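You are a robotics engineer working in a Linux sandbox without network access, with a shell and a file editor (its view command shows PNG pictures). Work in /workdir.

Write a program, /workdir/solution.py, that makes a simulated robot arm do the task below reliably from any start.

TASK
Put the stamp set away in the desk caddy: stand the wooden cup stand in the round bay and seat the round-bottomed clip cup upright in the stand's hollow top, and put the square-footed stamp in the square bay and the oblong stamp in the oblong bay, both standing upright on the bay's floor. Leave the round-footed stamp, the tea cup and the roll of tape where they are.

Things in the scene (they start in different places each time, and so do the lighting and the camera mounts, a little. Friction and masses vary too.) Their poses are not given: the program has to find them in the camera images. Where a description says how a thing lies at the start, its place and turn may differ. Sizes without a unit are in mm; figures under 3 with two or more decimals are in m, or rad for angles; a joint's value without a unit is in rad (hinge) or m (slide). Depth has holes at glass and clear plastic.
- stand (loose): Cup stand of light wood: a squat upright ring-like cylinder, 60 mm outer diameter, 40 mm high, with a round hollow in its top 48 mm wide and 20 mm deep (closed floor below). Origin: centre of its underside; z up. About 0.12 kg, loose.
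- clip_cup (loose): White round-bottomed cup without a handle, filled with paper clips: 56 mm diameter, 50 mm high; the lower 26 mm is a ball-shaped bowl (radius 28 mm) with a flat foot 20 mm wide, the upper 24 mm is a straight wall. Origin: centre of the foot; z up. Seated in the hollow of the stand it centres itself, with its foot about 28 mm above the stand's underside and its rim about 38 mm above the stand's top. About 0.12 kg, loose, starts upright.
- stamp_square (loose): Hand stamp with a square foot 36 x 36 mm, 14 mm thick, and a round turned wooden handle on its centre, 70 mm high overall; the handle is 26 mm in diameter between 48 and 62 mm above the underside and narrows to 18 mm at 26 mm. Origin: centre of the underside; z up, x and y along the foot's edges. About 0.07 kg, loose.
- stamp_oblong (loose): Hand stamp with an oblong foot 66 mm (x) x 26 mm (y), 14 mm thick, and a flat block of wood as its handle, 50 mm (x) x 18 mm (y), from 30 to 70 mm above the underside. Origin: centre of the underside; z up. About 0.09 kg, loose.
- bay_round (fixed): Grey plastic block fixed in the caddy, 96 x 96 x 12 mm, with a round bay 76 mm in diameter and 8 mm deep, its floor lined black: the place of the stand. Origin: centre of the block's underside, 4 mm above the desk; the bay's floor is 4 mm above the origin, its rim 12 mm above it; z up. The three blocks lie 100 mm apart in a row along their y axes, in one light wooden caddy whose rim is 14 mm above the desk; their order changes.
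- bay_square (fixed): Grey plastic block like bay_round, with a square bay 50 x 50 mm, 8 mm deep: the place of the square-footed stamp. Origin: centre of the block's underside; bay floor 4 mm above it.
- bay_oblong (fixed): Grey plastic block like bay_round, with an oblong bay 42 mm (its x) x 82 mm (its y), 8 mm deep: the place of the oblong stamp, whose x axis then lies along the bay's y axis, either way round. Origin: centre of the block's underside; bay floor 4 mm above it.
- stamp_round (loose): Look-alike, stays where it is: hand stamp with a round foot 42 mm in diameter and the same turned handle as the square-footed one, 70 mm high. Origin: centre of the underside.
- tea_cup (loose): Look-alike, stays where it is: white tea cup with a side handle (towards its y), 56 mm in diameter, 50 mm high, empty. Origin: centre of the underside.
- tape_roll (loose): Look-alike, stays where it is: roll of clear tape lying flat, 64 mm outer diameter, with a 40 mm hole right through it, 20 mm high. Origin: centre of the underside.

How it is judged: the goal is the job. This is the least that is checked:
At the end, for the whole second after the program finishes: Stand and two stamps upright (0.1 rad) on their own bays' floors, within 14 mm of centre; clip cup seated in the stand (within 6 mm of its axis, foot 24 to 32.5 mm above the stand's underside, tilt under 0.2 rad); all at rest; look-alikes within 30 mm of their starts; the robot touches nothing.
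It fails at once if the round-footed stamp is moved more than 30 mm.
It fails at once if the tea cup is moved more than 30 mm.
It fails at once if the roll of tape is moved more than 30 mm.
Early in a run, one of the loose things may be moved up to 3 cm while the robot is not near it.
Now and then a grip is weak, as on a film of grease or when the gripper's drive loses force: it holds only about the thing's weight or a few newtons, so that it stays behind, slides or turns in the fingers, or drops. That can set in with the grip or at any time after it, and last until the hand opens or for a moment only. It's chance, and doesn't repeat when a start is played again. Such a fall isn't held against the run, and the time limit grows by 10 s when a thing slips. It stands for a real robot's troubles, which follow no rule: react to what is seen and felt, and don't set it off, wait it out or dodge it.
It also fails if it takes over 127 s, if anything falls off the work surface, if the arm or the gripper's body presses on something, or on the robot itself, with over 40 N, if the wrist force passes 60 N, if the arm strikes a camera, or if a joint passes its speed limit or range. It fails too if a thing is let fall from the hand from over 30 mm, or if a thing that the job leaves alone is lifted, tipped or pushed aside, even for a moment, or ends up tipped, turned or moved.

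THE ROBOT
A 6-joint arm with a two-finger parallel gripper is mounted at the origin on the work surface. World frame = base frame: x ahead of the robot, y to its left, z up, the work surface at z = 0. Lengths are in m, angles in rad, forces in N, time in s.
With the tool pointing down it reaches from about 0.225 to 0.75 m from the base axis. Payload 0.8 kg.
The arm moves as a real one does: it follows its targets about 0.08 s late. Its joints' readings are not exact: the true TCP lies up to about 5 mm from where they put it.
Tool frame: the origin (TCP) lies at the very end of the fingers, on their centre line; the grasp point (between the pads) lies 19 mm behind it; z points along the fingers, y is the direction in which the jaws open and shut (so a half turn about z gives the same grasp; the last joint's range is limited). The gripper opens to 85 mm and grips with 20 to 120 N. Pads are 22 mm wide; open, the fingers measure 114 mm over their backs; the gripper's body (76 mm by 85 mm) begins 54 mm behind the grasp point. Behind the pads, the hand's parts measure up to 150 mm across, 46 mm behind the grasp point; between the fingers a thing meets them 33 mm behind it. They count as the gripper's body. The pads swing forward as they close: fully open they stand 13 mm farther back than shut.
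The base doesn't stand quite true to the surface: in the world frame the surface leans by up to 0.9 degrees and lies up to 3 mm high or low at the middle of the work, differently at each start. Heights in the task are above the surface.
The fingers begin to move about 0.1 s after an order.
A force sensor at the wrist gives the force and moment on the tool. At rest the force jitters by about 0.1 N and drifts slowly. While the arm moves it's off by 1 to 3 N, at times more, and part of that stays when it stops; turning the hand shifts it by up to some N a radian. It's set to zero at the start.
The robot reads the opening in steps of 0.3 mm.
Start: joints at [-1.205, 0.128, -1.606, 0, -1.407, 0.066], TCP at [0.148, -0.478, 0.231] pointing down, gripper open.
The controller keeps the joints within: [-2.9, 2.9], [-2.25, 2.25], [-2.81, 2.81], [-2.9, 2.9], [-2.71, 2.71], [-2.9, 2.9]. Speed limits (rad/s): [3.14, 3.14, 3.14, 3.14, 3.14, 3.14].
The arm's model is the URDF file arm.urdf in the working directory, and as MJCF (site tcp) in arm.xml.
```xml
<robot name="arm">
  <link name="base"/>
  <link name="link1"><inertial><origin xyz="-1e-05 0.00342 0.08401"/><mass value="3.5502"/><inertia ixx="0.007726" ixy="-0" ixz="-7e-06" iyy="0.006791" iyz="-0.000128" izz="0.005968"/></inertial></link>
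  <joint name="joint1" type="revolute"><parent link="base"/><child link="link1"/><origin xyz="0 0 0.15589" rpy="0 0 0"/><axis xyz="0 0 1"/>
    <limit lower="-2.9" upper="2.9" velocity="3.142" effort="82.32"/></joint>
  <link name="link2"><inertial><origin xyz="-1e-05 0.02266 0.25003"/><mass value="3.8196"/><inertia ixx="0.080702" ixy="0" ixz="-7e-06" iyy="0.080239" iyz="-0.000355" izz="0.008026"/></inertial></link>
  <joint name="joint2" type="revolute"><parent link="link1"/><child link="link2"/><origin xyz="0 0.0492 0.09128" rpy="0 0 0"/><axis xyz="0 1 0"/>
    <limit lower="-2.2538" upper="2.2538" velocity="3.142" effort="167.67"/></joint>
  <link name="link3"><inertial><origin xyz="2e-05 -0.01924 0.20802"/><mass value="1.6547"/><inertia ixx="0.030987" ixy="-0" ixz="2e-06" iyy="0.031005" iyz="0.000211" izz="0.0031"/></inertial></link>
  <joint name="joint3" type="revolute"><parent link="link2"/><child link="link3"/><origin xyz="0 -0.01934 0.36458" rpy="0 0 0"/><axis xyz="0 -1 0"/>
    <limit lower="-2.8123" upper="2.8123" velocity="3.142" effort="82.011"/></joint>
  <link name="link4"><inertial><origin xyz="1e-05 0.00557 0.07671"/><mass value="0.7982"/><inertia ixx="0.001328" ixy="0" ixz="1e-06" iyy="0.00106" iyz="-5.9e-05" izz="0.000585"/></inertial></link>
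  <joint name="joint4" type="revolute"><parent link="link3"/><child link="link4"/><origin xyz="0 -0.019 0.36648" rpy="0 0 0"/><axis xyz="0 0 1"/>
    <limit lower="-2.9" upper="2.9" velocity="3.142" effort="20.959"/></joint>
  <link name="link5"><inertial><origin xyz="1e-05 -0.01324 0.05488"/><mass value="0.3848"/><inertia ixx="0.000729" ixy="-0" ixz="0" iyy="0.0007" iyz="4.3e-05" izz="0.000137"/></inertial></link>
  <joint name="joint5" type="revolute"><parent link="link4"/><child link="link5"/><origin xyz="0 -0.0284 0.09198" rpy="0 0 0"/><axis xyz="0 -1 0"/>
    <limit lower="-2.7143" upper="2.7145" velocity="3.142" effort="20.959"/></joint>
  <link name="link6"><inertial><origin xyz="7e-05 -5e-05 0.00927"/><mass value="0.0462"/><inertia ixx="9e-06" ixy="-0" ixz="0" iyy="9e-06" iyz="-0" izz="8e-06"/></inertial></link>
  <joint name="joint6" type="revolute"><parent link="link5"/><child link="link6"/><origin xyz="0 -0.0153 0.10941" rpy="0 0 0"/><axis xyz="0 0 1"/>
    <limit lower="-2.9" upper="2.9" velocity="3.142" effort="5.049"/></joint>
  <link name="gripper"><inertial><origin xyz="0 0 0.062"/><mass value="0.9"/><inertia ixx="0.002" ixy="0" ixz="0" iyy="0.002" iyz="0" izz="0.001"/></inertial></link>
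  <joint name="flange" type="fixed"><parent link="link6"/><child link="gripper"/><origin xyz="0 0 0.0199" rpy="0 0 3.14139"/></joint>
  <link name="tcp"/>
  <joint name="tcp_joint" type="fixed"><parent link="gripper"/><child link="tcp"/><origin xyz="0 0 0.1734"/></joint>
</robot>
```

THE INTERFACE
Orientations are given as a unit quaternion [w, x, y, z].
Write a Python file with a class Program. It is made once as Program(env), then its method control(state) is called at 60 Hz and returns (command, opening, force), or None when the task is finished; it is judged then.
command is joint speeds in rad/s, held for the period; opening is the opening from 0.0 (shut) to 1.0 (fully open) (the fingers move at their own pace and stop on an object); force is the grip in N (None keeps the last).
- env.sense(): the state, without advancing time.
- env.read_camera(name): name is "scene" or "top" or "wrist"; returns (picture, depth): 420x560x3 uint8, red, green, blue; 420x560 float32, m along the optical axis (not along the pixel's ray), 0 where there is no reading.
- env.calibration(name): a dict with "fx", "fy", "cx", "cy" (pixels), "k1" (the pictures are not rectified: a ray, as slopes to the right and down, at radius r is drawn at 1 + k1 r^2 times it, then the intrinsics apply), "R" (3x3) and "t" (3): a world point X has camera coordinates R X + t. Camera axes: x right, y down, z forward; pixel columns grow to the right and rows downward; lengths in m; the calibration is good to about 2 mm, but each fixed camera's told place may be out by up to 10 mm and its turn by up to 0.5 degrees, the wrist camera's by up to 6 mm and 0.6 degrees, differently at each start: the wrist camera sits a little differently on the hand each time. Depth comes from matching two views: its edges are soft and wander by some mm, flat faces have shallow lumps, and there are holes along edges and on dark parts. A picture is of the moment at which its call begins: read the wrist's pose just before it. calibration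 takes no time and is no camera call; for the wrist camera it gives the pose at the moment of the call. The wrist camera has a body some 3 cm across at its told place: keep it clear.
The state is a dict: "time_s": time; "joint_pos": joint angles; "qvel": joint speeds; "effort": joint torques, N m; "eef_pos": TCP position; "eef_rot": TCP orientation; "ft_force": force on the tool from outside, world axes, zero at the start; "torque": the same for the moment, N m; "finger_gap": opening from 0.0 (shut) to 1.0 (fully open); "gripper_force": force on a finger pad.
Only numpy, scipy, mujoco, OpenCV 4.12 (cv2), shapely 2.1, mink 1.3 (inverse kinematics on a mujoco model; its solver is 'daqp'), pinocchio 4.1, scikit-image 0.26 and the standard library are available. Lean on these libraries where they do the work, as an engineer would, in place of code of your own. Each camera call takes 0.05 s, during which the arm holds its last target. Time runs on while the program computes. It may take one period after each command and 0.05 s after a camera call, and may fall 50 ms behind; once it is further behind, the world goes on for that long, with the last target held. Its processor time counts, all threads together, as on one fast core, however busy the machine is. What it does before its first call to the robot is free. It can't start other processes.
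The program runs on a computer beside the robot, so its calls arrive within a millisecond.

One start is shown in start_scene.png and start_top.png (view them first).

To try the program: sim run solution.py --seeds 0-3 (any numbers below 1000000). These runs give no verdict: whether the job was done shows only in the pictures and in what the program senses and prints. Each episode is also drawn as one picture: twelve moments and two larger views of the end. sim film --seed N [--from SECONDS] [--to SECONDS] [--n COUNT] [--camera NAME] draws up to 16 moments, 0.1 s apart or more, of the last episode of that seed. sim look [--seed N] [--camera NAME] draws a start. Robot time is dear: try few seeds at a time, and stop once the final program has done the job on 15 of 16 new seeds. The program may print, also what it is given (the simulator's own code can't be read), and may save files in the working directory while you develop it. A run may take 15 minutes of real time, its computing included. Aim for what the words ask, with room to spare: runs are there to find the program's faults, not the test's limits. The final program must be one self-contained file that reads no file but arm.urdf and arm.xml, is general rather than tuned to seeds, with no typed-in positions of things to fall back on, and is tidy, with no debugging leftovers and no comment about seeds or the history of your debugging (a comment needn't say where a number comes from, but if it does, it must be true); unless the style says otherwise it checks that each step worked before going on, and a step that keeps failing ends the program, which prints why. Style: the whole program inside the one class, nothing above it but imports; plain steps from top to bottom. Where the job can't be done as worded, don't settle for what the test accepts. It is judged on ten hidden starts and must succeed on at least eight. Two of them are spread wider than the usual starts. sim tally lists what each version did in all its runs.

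View /workdir/start_scene.png

View /workdir/start_top.png

```bash
cd /workdir; ls -la; cat arm.xml; sim --help; nproc
```

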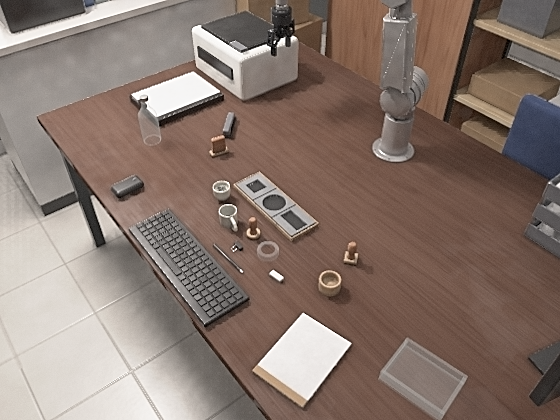

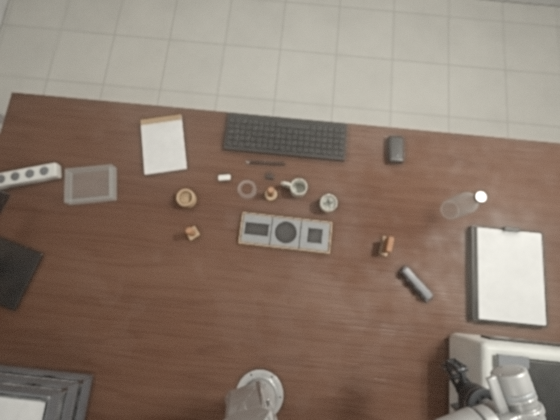

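```text
total 644
drwxr-xr-x  3 agent agent   4096 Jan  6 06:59 .
drwxr-xr-x 23 root  root    4096 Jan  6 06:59 ..
-rw-r--r--  1 agent agent   3029 Jan  1  1970 arm.urdf
-rw-r--r--  1 agent agent   2066 Jan  1  1970 arm.xml
drwxr-xr-x  2 agent agent   4096 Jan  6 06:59 pics
-rw-r--r--  1 agent agent 367724 Jan  1  1970 start_scene.png
-rw-r--r--  1 agent agent 268928 Jan  1  1970 start_top.png
<mujoco model="arm">
  <compiler angle="radian" eulerseq="XYZ"/>
  <worldbody>
    <body name="link1" pos="0 0 0.15589" euler="0 0 0">
      <joint name="joint1" axis="0 0 1" range="-2.9 2.9" armature="1.72"/>
      <inertial pos="-1e-05 0.00342 0.08401" mass="3.5502" fullinertia="0.007726 0.006791 0.005968 -0 -7e-06 -0.000128"/>
      <body name="link2" pos="0 0.0492 0.09128" euler="0 0 0">
        <joint name="joint2" axis="0 1 0" range="-2.2538 2.2538" armature="4.19"/>
        <inertial pos="-1e-05 0.02266 0.25003" mass="3.8196" fullinertia="0.080702 0.080239 0.008026 0 -7e-06 -0.000355"/>
        <body name="link3" pos="0 -0.01934 0.36458" euler="0 0 0">
          <joint name="joint3" axis="0 -1 0" range="-2.8123 2.8123" armature="1.53"/>
          <inertial pos="2e-05 -0.01924 0.20802" mass="1.6547" fullinertia="0.030987 0.031005 0.0031 -0 2e-06 0.000211"/>
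          <body name="link4" pos="0 -0.019 0.36648" euler="0 0 0">
            <joint name="joint4" axis="0 0 1" range="-2.9 2.9" armature="0.281"/>
            <inertial pos="1e-05 0.00557 0.07671" mass="0.7982" fullinertia="0.001328 0.00106 0.000585 0 1e-06 -5.9e-05"/>
            <body name="link5" pos="0 -0.0284 0.09198" euler="0 0 0">
              <joint name="joint5" axis="0 -1 0" range="-2.7143 2.7145" armature="0.278"/>
              <inertial pos="1e-05 -0.01324 0.05488" mass="0.3848" fullinertia="0.000729 0.0007 0.000137 -0 0 4.3e-05"/>
              <body name="link6" pos="0 -0.0153 0.10941" euler="0 0 0">
                <joint name="joint6" axis="0 0 1" range="-2.9 2.9" armature="0.0121"/>
                <inertial pos="7e-05 -5e-05 0.00927" mass="0.0462" fullinertia="9e-06 9e-06 8e-06 -0 0 -0"/>
                <body name="gripper" pos="0 0 0.0199" euler="0 0 3.14139">
                  <inertial pos="0 0 0.062" mass="0.9" diaginertia="0.002 0.002 0.001"/>
                  <site name="tcp" pos="0 0 0.1734"/>
                </body>
              </body>
            </body>
          </body>
        </body>
      </body>
    </body>
  </worldbody>
</mujoco>usage: sim [-h] {run,look,film,tally} ...

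positional arguments:
  {run,look,film,tally}

options:
  -h, --help            show this help message and exit
4
```

```bash
cd /workdir; sim run --help; sim look --help; sim film --help; ls pics; for s in 1 2 3 4 5 6; do sim look --seed $s --camera top; done; sim look --seed 1 --camera wrist; ls pics; python -c "import matplotlib; print(matplotlib.__version__)"
```

```text
usage: sim run [-h] [--seeds SEEDS] [--film] program

positional arguments:
  program

options:
  -h, --help     show this help message and exit
  --seeds SEEDS
  --film
usage: sim look [-h] [--seed SEED] [--camera CAMERA]

options:
  -h, --help       show this help message and exit
  --seed SEED
  --camera CAMERA
usage: sim film [-h] [--seed SEED] [--from START] [--to STOP] [--n N]
                [--camera CAMERA]

options:
  -h, --help       show this help message and exit
  --seed SEED
  --from START
  --to STOP
  --n N
  --camera CAMERA
picture: /workdir/pics/look_1.png
picture: /workdir/pics/look_2.png
picture: /workdir/pics/look_3.png
picture: /workdir/pics/look_4.png
picture: /workdir/pics/look_5.png
picture: /workdir/pics/look_6.png
picture: /workdir/pics/look_7.png
look_1.png
look_2.png
look_3.png
look_4.png
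look_5.png
look_6.png
look_7.png
Traceback (most recent call last):
  File "<string>", line 1, in <module>
    import matplotlib; print(matplotlib.__version__)
    ^^^^^^^^^^^^^^^^^
ModuleNotFoundError: No module named 'matplotlib'
```

```bash
cd /workdir; python -c "
import cv2,numpy as np
I=[cv2.imread(f'pics/look_{i}.png') for i in range(1,8)]
print([i.shape for i in I])
cv2.imwrite('m.png',np.vstack([np.hstack(I[:3]),np.hstack(I[3:6])]))"
```

View /workdir/m.png

View /workdir/pics/look_7.png

```text
[(420, 560, 3), (420, 560, 3), (420, 560, 3), (420, 560, 3), (420, 560, 3), (420, 560, 3), (420, 560, 3)]
```

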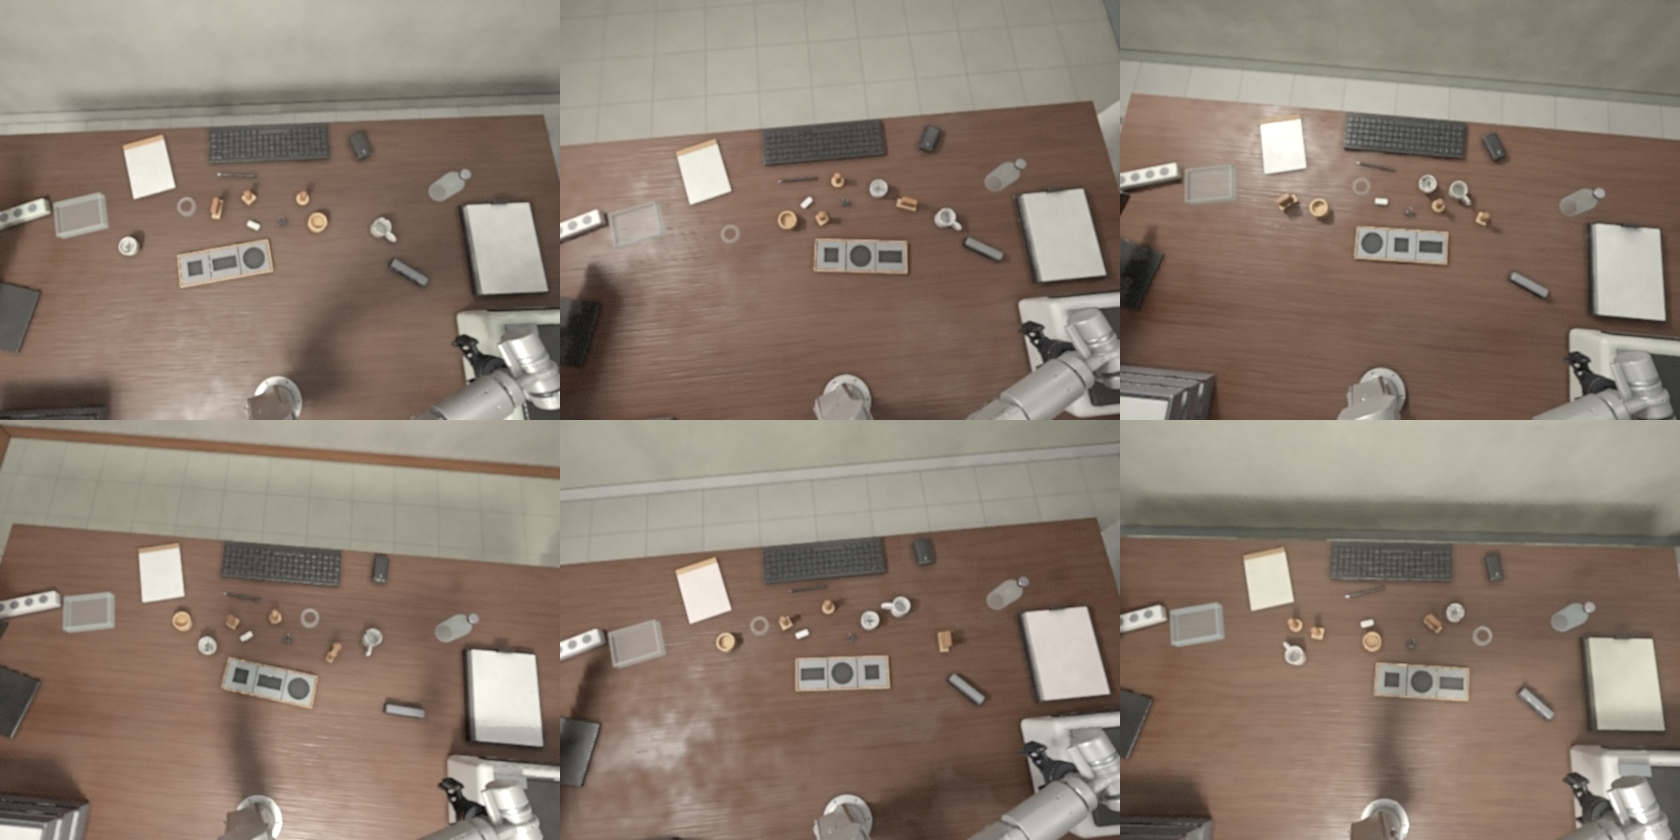

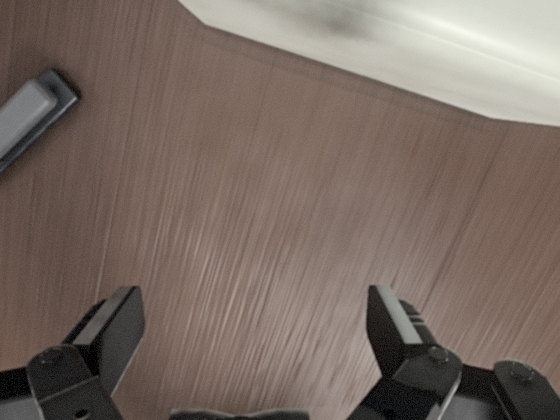

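```bash
cd /workdir; mkdir -p data; cat > probe.py <<'E'
import numpy as np, pickle
from scipy.spatial.transform import Rotation as Ro
np.set_printoptions(precision=4,suppress=True)
class Program:
    def __init__(s,env):
        s.env=env
        st=env.sense(); print(st)
        R=Ro.from_quat(st['eef_rot'],scalar_first=True).as_matrix(); print(R)
        D={}
        for n in ('scene','top','wrist'):
            c=env.calibration(n); print(n,c); Rc=np.array(c['R']); C=-Rc.T@np.array(c['t']); print(C)
            D[n]=(c,)+tuple(env.read_camera(n))
        print('in tool',R.T@(C-st['eef_pos']),R.T@Rc.T)
        pickle.dump(D,open('data/p.pkl','wb'))
    def control(s,st): return None
E
sim run probe.py --seeds 1; python -c "
import pickle,cv2,numpy as np
D=pickle.load(open('data/p.pkl','rb'))
o=[]
for n,(c,im,d) in D.items():
  R=np.array(c['R']);t=np.array(c['t'])
  v,u=np.mgrid[:420,:560];p=np.dstack([(u-c['cx'])/c['fx'],(v-c['cy'])/c['fy']]);q=p.copy()
  for i in range(8):q=p/(1+c['k1']*(q**2).sum(2,keepdims=True))
  X=(np.dstack([q,np.ones((420,560))])*d[...,None]-t)@R
  h=cv2.applyColorMap(np.clip((X[...,2]+.02)/.1*255,0,255).astype('u1'),cv2.COLORMAP_TURBO);h[d==0]=0
  o.append(np.vstack([im[...,::-1],h]))
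cv2.imwrite('m.png',np.hstack(o))"
```

View /workdir/m.png

```text
seed 1: ran (1.45 s)
  peaks (forces smoothed over 0.04 s; joint_speed as a share of its limit): {'wrist_N': 0.02, 'joint_speed': 0.0}
  printed:
    {'time_s': 0.0, 'joint_pos': array([-1.2053,  0.1286, -1.6073,  0.0001, -1.407 ,  0.0659]), 'qvel': array([-0.0003,  0.0003, -0.0014, -0.    ,  0.0017,  0.0012]), 'effort': array([  0.2052, -15.4849,  12.7395,  -0.5169,   0.0234,   0.0225]), 'eef_pos': array([ 0.1476, -0.4774,  0.2307]), 'eef_rot': array([-0.0004,  0.8048, -0.5936, -0.0005]), 'ft_force': array([0., 0., 0.]), 'torque': array([0.0055, 0.0037, 0.0021]), 'gripper_force': 0.0, 'finger_gap': 0.9990632318501169}
    [[ 0.2953 -0.9554 -0.0004]
     [-0.9554 -0.2953  0.0013]
     [-0.0013 -0.     -1.    ]]
    scene {'fx': 511.0018792762767, 'fy': 511.0018792762767, 'cx': 266.3475544076729, 'cy': 204.86714257435452, 'k1': -0.03488536265599499, 'R': array([[-0.8216,  0.5698,  0.0156],
           [ 0.3868,  0.5773, -0.7191],
           [-0.4188, -0.5848, -0.6947]]), 't': array([ 0.4904, -0.2064,  1.7986])}
    [1.2359 0.8915 1.0935]
    top {'fx': 341.4142524736738, 'fy': 341.4142524736738, 'cx': 278.36471579384215, 'cy': 211.758918247675, 'k1': -0.004006763062382278, 'R': array([[-0.0387, -0.9992, -0.0101],
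           [-0.9746,  0.04  , -0.2203],
           [ 0.2205,  0.0013, -0.9754]]), 't': array([0.008 , 0.5847, 1.0711])}
    [ 0.3339 -0.0167  1.1736]
    wrist {'fx': 382.35185302473076, 'fy': 382.35185302473076, 'cx': 276.45838722866085, 'cy': 209.33687798156902, 'k1': -0.013868128809362362, 'R': array([[-0.9553, -0.2956, -0.0007],
           [-0.2821,  0.9112,  0.3001],
           [-0.0881,  0.2868, -0.9539]]), 't': array([-0.004 ,  0.4383,  0.5285])}
    [ 0.1664 -0.5522  0.3726]
    in tool [ 0.0768  0.0041 -0.1421] [[ 0.0003 -0.9543 -0.2988]
     [ 1.      0.0004 -0.0005]
     [ 0.0006 -0.2988  0.9543]]
1 run
```

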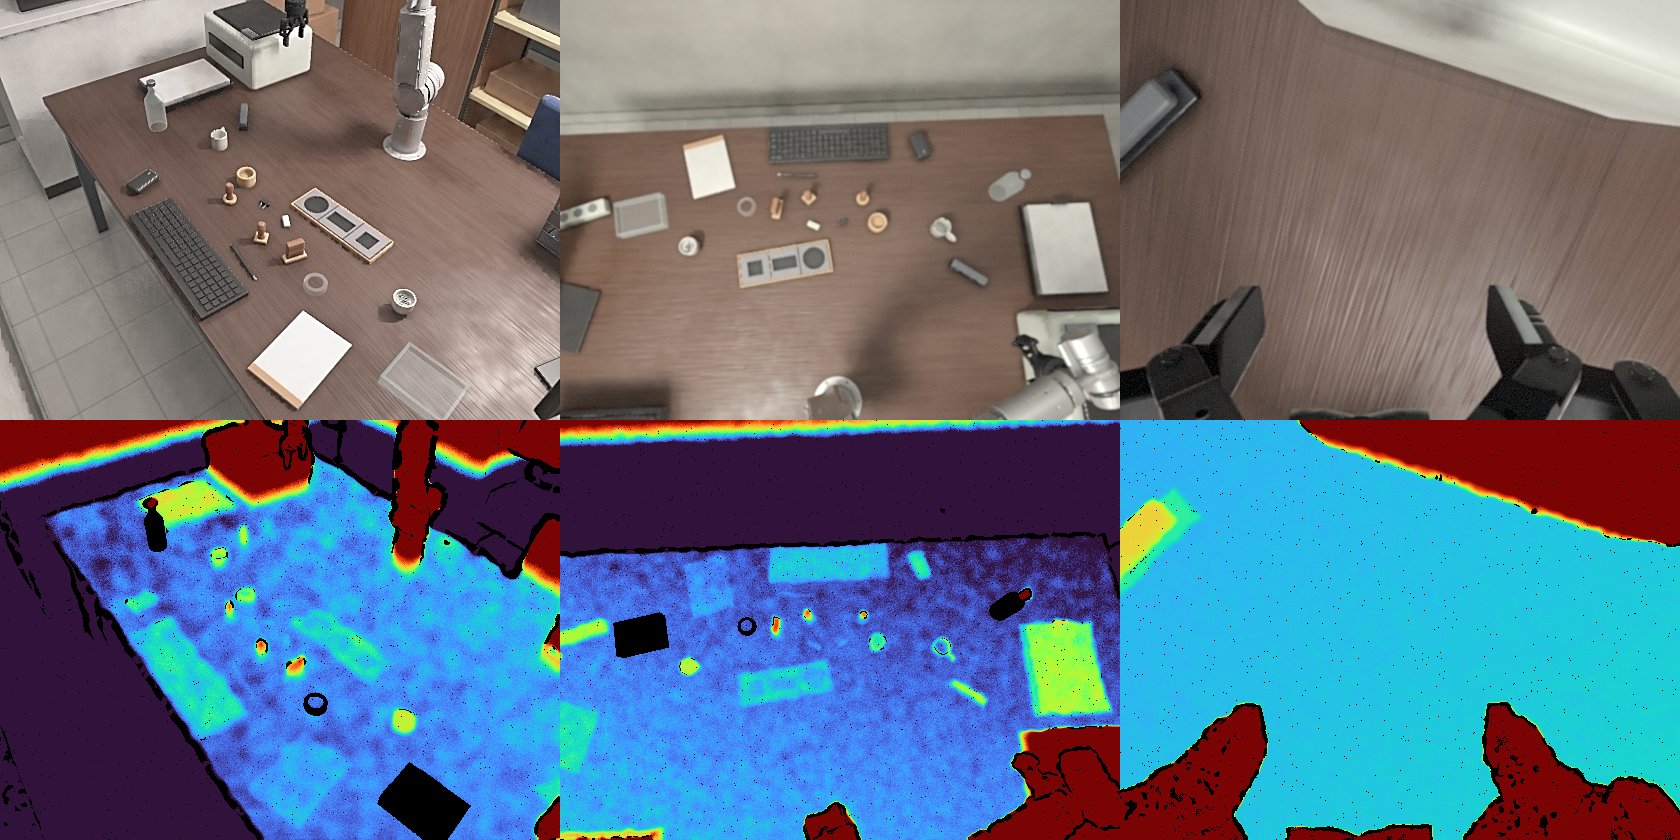

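```bash
cd /workdir; cat > probe.py <<'E'
import numpy as np, pickle, mujoco, mink, time, os
from scipy.spatial.transform import Rotation as Ro
np.set_printoptions(precision=4,suppress=True,linewidth=200)
class Program:
    DT=1/60
    def __init__(s,env):
        s.env=env
        s.cfg=mink.Configuration(mujoco.MjModel.from_xml_path('arm.xml'))
        s.task=mink.FrameTask('tcp','site',1.0,0.3)
        s.st=env.sense(); s.q=s.st['joint_pos'].copy(); s.cfg.update(s.q)
        s.p=s.st['eef_pos'].copy(); s.yaw=s.q[0]-s.q[5]; s.op=1.0
        s.D=[]; s.g=s.run()
    def control(s,st):
        s.st=st; return next(s.g,None)
    def step(s,p,yaw):
        R=Ro.from_euler('xz',[np.pi,yaw]).as_matrix()
        s.task.set_target(mink.SE3.from_rotation_and_translation(mink.SO3.from_matrix(R),p))
        v=mink.solve_ik(s.cfg,[s.task],s.DT,'daqp',1e-8)
        s.cfg.integrate_inplace(v,s.DT); s.p,s.yaw=p,yaw
        return v,s.op,None
    def move(s,p,yaw,T):
        p0,y0=s.p,s.yaw;p=np.array(p);n=int(T*60)
        for i in range(1,n+1):
            u=i/n;u=u**3*(10-15*u+6*u*u)
            yield s.step(p0+(p-p0)*u,y0+(yaw-y0)*u)
        for i in range(24):
            yield s.step(p,yaw)
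            if i in(5,11,17,23): print(i,(s.st['eef_pos']-p)*1000,s.st['ft_force'].round(1),end=' | ')
        print()
    def snap(s,n):
        c=s.env.calibration(n); st=s.env.sense(); s.D.append((n,c,st)+tuple(s.env.read_camera(n)))
        if n=='wrist':
            R=Ro.from_quat(st['eef_rot'],scalar_first=True).as_matrix();C=-c['R'].T@c['t']
            print('cam',st['time_s'],R.T@(C-st['eef_pos']),s.st['finger_gap'])
    def run(s):
        s.snap('top');s.snap('scene');s.snap('wrist')
        for p,y,T in [((.48,-.28,.22),-.4,1.6),((.52,0,.22),0,1.1),((.48,.28,.22),.4,1.1),((.52,.2,.13),.0,.8),((.55,0,.13),.0,.8),((.52,-.2,.13),.0,.8),((.42,0,.15),-1.57,1.2),((.42,0,.15),1.57,1.8),((.42,0,.15),0,1.2)]:
            yield from s.move(p,y,T); s.snap('wrist')
        for op in (.7,.3,0):
            s.op=op; yield from s.move(s.p,s.yaw,.3); s.snap('wrist')
        s.snap('top')
        pickle.dump(s.D,open('data/s%d.pkl'%int(s.D[0][1]['fx']*1000),'wb'))
E
sim run probe.py --seeds 1-3; ls data
cat > viz.py <<'E'
import pickle,cv2,numpy as np,sys
def cloud(c,d):
  R=np.array(c['R']);t=np.array(c['t'])
  v,u=np.mgrid[:420,:560];p=np.dstack([(u-c['cx'])/c['fx'],(v-c['cy'])/c['fy']]);q=p.copy()
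  for i in range(8):q=p/(1+c['k1']*(q**2).sum(2,keepdims=True))
  return (np.dstack([q,np.ones((420,560))])*d[...,None]-t)@R
if __name__=='__main__':
  D=pickle.load(open(sys.argv[1],'rb'));o=[]
  for i in sys.argv[2:]:
    n,c,st,im,d=D[int(i)];X=cloud(c,d)
    h=cv2.applyColorMap(np.clip((X[...,2]+.01)/.09*255,0,255).astype('u1'),cv2.COLORMAP_TURBO);h[d==0]=0
    o.append(np.vstack([im[...,::-1],h]))
  cv2.imwrite('m.png',np.hstack(o))
E
python viz.py $(ls data/s341*) 3 4 5; cp m.png m1.png;  python viz.py $(ls data/s341*) 7 11 14
```

View /workdir/m1.png

View /workdir/m.png

```text
seed 1: ran (18.3 s, 0.1 s of it while the program computed)
  peaks (forces smoothed over 0.04 s; joint_speed as a share of its limit): {'wrist_N': 1.7, 'joint_speed': 0.98}
  printed:
    cam 0.2 [ 0.0768  0.0041 -0.1421] 0.9990632318501169
    5 [ 0.0473 -0.0179  0.6753] [ 0.9  1.9 -0. ] | 11 [ 0.055  -0.052   0.7452] [0.9 2.  0.1] | 17 [ 0.1437 -0.126   0.8673] [ 0.8  2.  -0. ] | 23 [ 0.2109 -0.1604  0.7991] [ 0.9  1.9 -0.1] | 
    cam 2.25 [ 0.0768  0.0041 -0.1421] 0.9990632318501169
    5 [0.1268 0.2733 0.6315] [ 0.8  3.  -0. ] | 11 [ 0.1798 -0.2073  0.6581] [ 0.9  2.9 -0.3] | 17 [ 0.2577 -0.4868  0.6796] [ 0.9  2.9 -0.2] | 23 [ 0.307  -0.5667  0.6659] [ 1.   3.  -0.1] | 
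    cam 3.8 [ 0.0768  0.0041 -0.1421] 0.9990632318501169
    5 [-0.1072  0.3189  0.4212] [ 0.2  3.7 -0.1] | 11 [0.0589 0.0169 0.4298] [0.4 3.6 0.2] | 17 [ 0.1686 -0.1666  0.432 ] [ 0.3  3.8 -0.2] | 23 [ 0.3292 -0.2128  0.5744] [0.4 3.7 0. ] | 
    cam 5.35 [ 0.0768  0.0041 -0.1421] 0.9990632318501169
    5 [ 0.5482 -0.7452  0.4246] [ 0.9  2.9 -0.1] | 11 [ 0.5156 -0.4255  0.4293] [0.7 3.2 0.1] | 17 [ 0.436  -0.0975  0.4324] [ 0.8  3.  -0. ] | 23 [0.3969 0.0672 0.4349] [ 0.9  3.1 -0. ] | 
    cam 6.6 [ 0.0768  0.0041 -0.1421] 0.9990632318501169
    5 [ 0.3658 -0.7447  0.8228] [0.7 2.6 0. ] | 11 [0.344  0.1303 0.8115] [0.8 2.9 0.1] | 17 [0.4008 0.605  0.7801] [0.9 2.8 0.2] | 23 [0.4325 0.6463 0.7108] [0.9 3.1 0.1] | 
    cam 7.85 [ 0.0768  0.0041 -0.1421] 0.9990632318501169
    5 [-0.0484 -0.9519  0.432 ] [ 0.8  2.7 -0.1] | 11 [ 0.2605 -0.0799  0.4342] [ 0.8  3.  -0.1] | 17 [0.4461 0.4029 0.4337] [0.9 3.  0. ] | 23 [0.4878 0.485  0.4418] [ 0.8  3.  -0.1] | 
    cam 9.1 [ 0.0768  0.0041 -0.1421] 0.9990632318501169
    5 [1.0556 0.6006 1.2142] [-0.6 -0.2  0.3] | 11 [0.9562 0.5333 1.1214] [-0.4 -0.4  0. ] | 17 [0.7862 0.3394 0.9611] [-0.5 -0.4  0.1] | 23 [0.6612 0.1932 0.8439] [-0.4 -0.3 -0. ] | 
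    cam 10.75 [ 0.0768  0.0041 -0.1421] 0.9990632318501169
    5 [0.4719 0.0571 0.628 ] [-2.3  4.5  0.3] | 11 [0.4657 0.0549 0.5969] [-2.2  4.6  0.2] | 17 [0.4635 0.0562 0.589 ] [-2.2  4.6  0.2] | 23 [0.4629 0.0552 0.5889] [-2.3  4.5  0.1] | 
    cam 13.0 [ 0.0768  0.0041 -0.1421] 0.9990632318501169
    5 [ 0.3927 -0.0043  0.524 ] [0.9 2.8 0.1] | 11 [ 0.3923 -0.0032  0.5244] [0.7 2.9 0.1] | 17 [ 0.3927 -0.0035  0.5245] [ 0.9  2.9 -0. ] | 23 [ 0.3927 -0.0037  0.5236] [0.9 2.7 0.1] | 
    cam 14.65 [ 0.0768  0.0041 -0.1421] 0.9990632318501169
    5 [ 0.3959 -0.034   0.5275] [0.9 2.7 0. ] | 11 [ 0.396  -0.0328  0.5279] [ 0.9  2.8 -0. ] | 17 [ 0.3971 -0.0326  0.5289] [ 0.8  2.9 -0.1] | 23 [ 0.3964 -0.0326  0.528 ] [ 1.   2.9 -0. ] | 
    cam 15.4 [ 0.0768  0.0041 -0.1421] 0.699344262295082
    5 [ 0.3956 -0.033   0.5272] [0.9 2.9 0.1] | 11 [ 0.3963 -0.0331  0.5294] [0.8 2.8 0. ] | 17 [ 0.3963 -0.0332  0.5277] [ 0.9  2.9 -0. ] | 23 [ 0.3966 -0.0343  0.5286] [ 1.   2.9 -0. ] | 
    cam 16.15 [ 0.0768  0.0041 -0.1421] 0.2997189695550351
    5 [ 0.3974 -0.0337  0.529 ] [ 0.8  2.8 -0.1] | 11 [ 0.3972 -0.0339  0.529 ] [ 0.7  2.9 -0. ] | 17 [ 0.3961 -0.0335  0.529 ] [ 0.8  2.8 -0.1] | 23 [ 0.3959 -0.034   0.5278] [ 0.9  2.9 -0. ] | 
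    cam 16.9 [ 0.0768  0.0041 -0.1421] 0.0
seed 2: ran (18.29 s, 0.09 s of it while the program computed)
  peaks (forces smoothed over 0.04 s; joint_speed as a share of its limit): {'wrist_N': 1.69, 'joint_speed': 0.98}
  printed:
    cam 0.1917 [ 0.0768  0.0041 -0.1421] 0.9990632318501169
    5 [-0.2205  0.1061  0.1704] [-0.2  0.6  0. ] | 11 [-0.2572  0.0697  0.1911] [-0.   0.7 -0.1] | 17 [-0.1518  0.0068  0.2873] [-0.   0.5 -0.1] | 23 [-0.0931 -0.0323  0.1972] [-0.2  0.7 -0.1] | 
    cam 2.2417 [ 0.0768  0.0041 -0.1421] 0.9990632318501169
    5 [-0.2239  0.2389  0.0304] [-0.2  0.9 -0. ] | 11 [-0.1688 -0.2388  0.0587] [-0.   0.8  0.1] | 17 [-0.0927 -0.517   0.0777] [-0.1  0.9  0.2] | 23 [-0.0427 -0.6045  0.0658] [-0.1  0.9  0.1] | 
    cam 3.7917 [ 0.0768  0.0041 -0.1421] 0.9990632318501169
    5 [-0.3802  0.1087 -0.1927] [-0.8  1.2 -0.3] | 11 [-0.2163 -0.1932 -0.1862] [-0.5  1.   0. ] | 17 [-0.104  -0.375  -0.1797] [-0.5  1.1 -0.1] | 23 [ 0.0456 -0.4112 -0.0428] [-0.6  1.1  0. ] | 
    cam 5.3417 [ 0.0768  0.0041 -0.1421] 0.9990632318501169
    5 [ 0.142  -0.9442 -0.1688] [-0.1  0.9  0. ] | 11 [ 0.1113 -0.6251 -0.1658] [-0.2  1.  -0.2] | 17 [ 0.0311 -0.2961 -0.1628] [-0.2  1.   0.1] | 23 [-0.0093 -0.1346 -0.1619] [-0.2  1.   0.1] | 
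    cam 6.5917 [ 0.0768  0.0041 -0.1421] 0.9990632318501169
    5 [-0.0856 -0.7848  0.23  ] [-0.2  0.8 -0. ] | 11 [-0.1089  0.0881  0.2175] [-0.1  1.   0.1] | 17 [-0.051   0.5601  0.1874] [-0.3  1.  -0.2] | 23 [-0.0198  0.6016  0.1175] [-0.4  0.9 -0.2] | 
    cam 7.8417 [ 0.0768  0.0041 -0.1421] 0.9990632318501169
    5 [-0.4813 -0.8237 -0.1616] [-0.2  0.7  0.2] | 11 [-0.1746  0.0486 -0.1632] [-0.1  1.2  0.1] | 17 [ 0.0102  0.5282 -0.1622] [-0.3  1.1  0.1] | 23 [ 0.0532  0.6111 -0.1548] [-0.1  0.8 -0.1] | 
    cam 9.0917 [ 0.0768  0.0041 -0.1421] 0.9990632318501169
    5 [0.6136 0.5373 0.6693] [-0.1 -0.3  0. ] | 11 [0.5153 0.4734 0.577 ] [-0.1 -0.4 -0.1] | 17 [0.3444 0.2804 0.417 ] [-0.  -0.4 -0.1] | 23 [0.2188 0.137  0.2991] [-0.1 -0.2 -0. ] | 
    cam 10.7417 [ 0.0768  0.0041 -0.1421] 0.9990632318501169
    5 [ 0.0369 -0.0002  0.0948] [-1.4  0.8  0.1] | 11 [ 0.0263 -0.001   0.056 ] [-1.5  0.9  0. ] | 17 [ 0.025  -0.0004  0.048 ] [-1.5  1.   0.2] | 23 [ 0.0248 -0.0004  0.0473] [-1.4  0.8  0.1] | 
    cam 12.9917 [ 0.0768  0.0041 -0.1421] 0.9990632318501169
    5 [-0.0585 -0.0071 -0.03  ] [-0.   1.2 -0.2] | 11 [-0.053  -0.0429 -0.0241] [-0.   1.   0.1] | 17 [-0.0499 -0.0666 -0.0211] [-0.2  1.  -0. ] | 23 [-0.0518 -0.0646 -0.023 ] [-0.1  1.1 -0. ] | 
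    cam 14.6417 [ 0.0768  0.0041 -0.1421] 0.9990632318501169
    5 [-0.0519 -0.0656 -0.0231] [-0.2  1.   0. ] | 11 [-0.051  -0.0659 -0.0217] [-0.1  1.  -0. ] | 17 [-0.0501 -0.0639 -0.0207] [-0.1  0.9  0.1] | 23 [-0.0519 -0.0645 -0.0233] [-0.1  1.   0. ] | 
    cam 15.3917 [ 0.0768  0.0041 -0.1421] 0.699344262295082
    5 [-0.0509 -0.0655 -0.0221] [-0.1  1.   0.1] | 11 [-0.0511 -0.0648 -0.0221] [-0.1  1.1  0.1] | 17 [-0.0501 -0.0659 -0.021 ] [-0.2  1.   0. ] | 23 [-0.0512 -0.0654 -0.0216] [-0.   1.1  0.1] | 
    cam 16.1417 [ 0.0768  0.0041 -0.1421] 0.2997189695550351
    5 [-0.0514 -0.0654 -0.0224] [-0.   1.   0.1] | 11 [-0.0522 -0.0647 -0.0224] [-0.   0.9  0.1] | 17 [-0.0502 -0.065  -0.0207] [-0.  1.  0.] | 23 [-0.0516 -0.0639 -0.0223] [-0.1  0.9 -0. ] | 
    cam 16.8917 [ 0.0768  0.0041 -0.1421] 0.0
seed 3: ran (18.27 s, 0.07 s of it while the program computed)
  peaks (forces smoothed over 0.04 s; joint_speed as a share of its limit): {'wrist_N': 1.7, 'joint_speed': 0.98}
  printed:
    cam 0.1667 [ 0.0768  0.0041 -0.1421] 0.9990632318501169
    5 [ 0.0183 -0.0722  0.682 ] [-0.7 -0.1 -0.2] | 11 [ 0.0398 -0.0762  0.7457] [-0.6  0.1 -0.1] | 17 [ 0.1401 -0.1253  0.8678] [-0.8 -0.1 -0.2] | 23 [ 0.2083 -0.1592  0.7971] [-0.7 -0.1 -0.2] | 
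    cam 2.2167 [ 0.0768  0.0041 -0.1421] 0.9990632318501169
    5 [0.1247 0.2594 0.632 ] [-1.1 -0.  -0.3] | 11 [ 0.1789 -0.2179  0.6589] [-1.1 -0.1 -0. ] | 17 [ 0.2562 -0.497   0.6799] [-1.  -0.  -0.1] | 23 [ 0.3069 -0.5844  0.6683] [-0.9 -0.  -0.2] | 
    cam 3.7667 [ 0.0768  0.0041 -0.1421] 0.9990632318501169
    5 [-0.0917  0.2914  0.4248] [-1.2 -0.3 -0.4] | 11 [ 0.0728 -0.0113  0.4314] [-1.  -0.4 -0.2] | 17 [ 0.1841 -0.1915  0.4378] [-1.2 -0.3 -0.4] | 23 [ 0.3313 -0.222   0.5741] [-1.1 -0.4 -0.2] | 
    cam 5.3167 [ 0.0768  0.0041 -0.1421] 0.9990632318501169
    5 [ 0.5552 -0.7617  0.4287] [-0.9  0.  -0.2] | 11 [ 0.5231 -0.4445  0.4325] [-1.   0.2 -0.1] | 17 [ 0.4433 -0.1165  0.4357] [-0.9  0.1 -0. ] | 23 [0.4034 0.0466 0.435 ] [-0.9  0.2  0.1] | 
    cam 6.5667 [ 0.0768  0.0041 -0.1421] 0.9990632318501169
    5 [ 0.3667 -0.7642  0.8267] [-0.7 -0.2 -0.5] | 11 [0.3433 0.1103 0.8132] [-0.9  0.1 -0.2] | 17 [0.4006 0.5831 0.7823] [-1.  -0.1 -0.2] | 23 [0.4336 0.6259 0.7139] [-0.9  0.  -0. ] | 
    cam 7.8167 [ 0.0768  0.0041 -0.1421] 0.9990632318501169
    5 [-0.0556 -0.9628  0.4334] [-1.1  0.1 -0.1] | 11 [ 0.2554 -0.0901  0.4359] [-1.1  0.1 -0.3] | 17 [0.4393 0.3899 0.4357] [-0.7  0.1 -0.3] | 23 [0.4861 0.4702 0.4491] [-0.9  0.3 -0.2] | 
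    cam 9.0667 [ 0.0768  0.0041 -0.1421] 0.9990632318501169
    5 [1.0551 0.5661 1.2139] [-0.1 -0.4 -0.3] | 11 [0.958  0.5012 1.1216] [-0.1 -0.3 -0.1] | 17 [0.7865 0.3075 0.9614] [-0.1 -0.5 -0.3] | 23 [0.6609 0.1646 0.8423] [ 0.2 -0.4 -0.4] | 
    cam 10.7167 [ 0.0768  0.0041 -0.1421] 0.9990632318501169
    5 [0.4975 0.0293 0.64  ] [-1.2 -0.9 -0.2] | 11 [0.4627 0.0261 0.6031] [-1.1 -1.  -0.1] | 17 [0.4597 0.0265 0.5935] [-1.2 -1.  -0.2] | 23 [0.4611 0.0269 0.5939] [-1.3 -1.  -0.3] | 
    cam 12.9667 [ 0.0768  0.0041 -0.1421] 0.9990632318501169
    5 [0.377  0.0197 0.5145] [-0.8 -0.  -0.1] | 11 [0.3775 0.0203 0.5154] [-0.9 -0.  -0.1] | 17 [ 0.3848 -0.0364  0.524 ] [-0.8 -0.1 -0.2] | 23 [ 0.3834 -0.0364  0.5222] [-0.7  0.1 -0.2] | 
    cam 14.6167 [ 0.0768  0.0041 -0.1421] 0.9990632318501169
    5 [ 0.3838 -0.0368  0.5227] [-0.9 -0.  -0.2] | 11 [ 0.3838 -0.0364  0.5225] [-0.9  0.1 -0.2] | 17 [ 0.3832 -0.0378  0.5215] [-0.9 -0.  -0.1] | 23 [ 0.384  -0.0365  0.5232] [-0.8 -0.1 -0.1] | 
    cam 15.3667 [ 0.0768  0.0041 -0.1421] 0.699344262295082
    5 [ 0.3838 -0.0363  0.5222] [-0.9  0.  -0.3] | 11 [ 0.3836 -0.0364  0.5222] [-0.8 -0.  -0.2] | 17 [ 0.3845 -0.0367  0.523 ] [-0.9 -0.1 -0.1] | 23 [ 0.3846 -0.0363  0.523 ] [-0.9  0.  -0.1] | 
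    cam 16.1167 [ 0.0768  0.0041 -0.1421] 0.2997189695550351
    5 [ 0.3843 -0.0366  0.5226] [-0.7  0.  -0.1] | 11 [ 0.3846 -0.0359  0.5231] [-0.8  0.  -0.1] | 17 [ 0.3833 -0.0367  0.5227] [-0.8 -0.  -0.1] | 23 [ 0.3851 -0.0367  0.5244] [-0.8 -0.  -0.2] | 
    cam 16.8667 [ 0.0768  0.0041 -0.1421] 0.0
seed 1 drawn, picture: /workdir/pics/film_4_1.png
seed 2 drawn, picture: /workdir/pics/film_4_2.png
seed 3 drawn, picture: /workdir/pics/film_4_3.png
3 run
p.pkl
s341414.pkl
```

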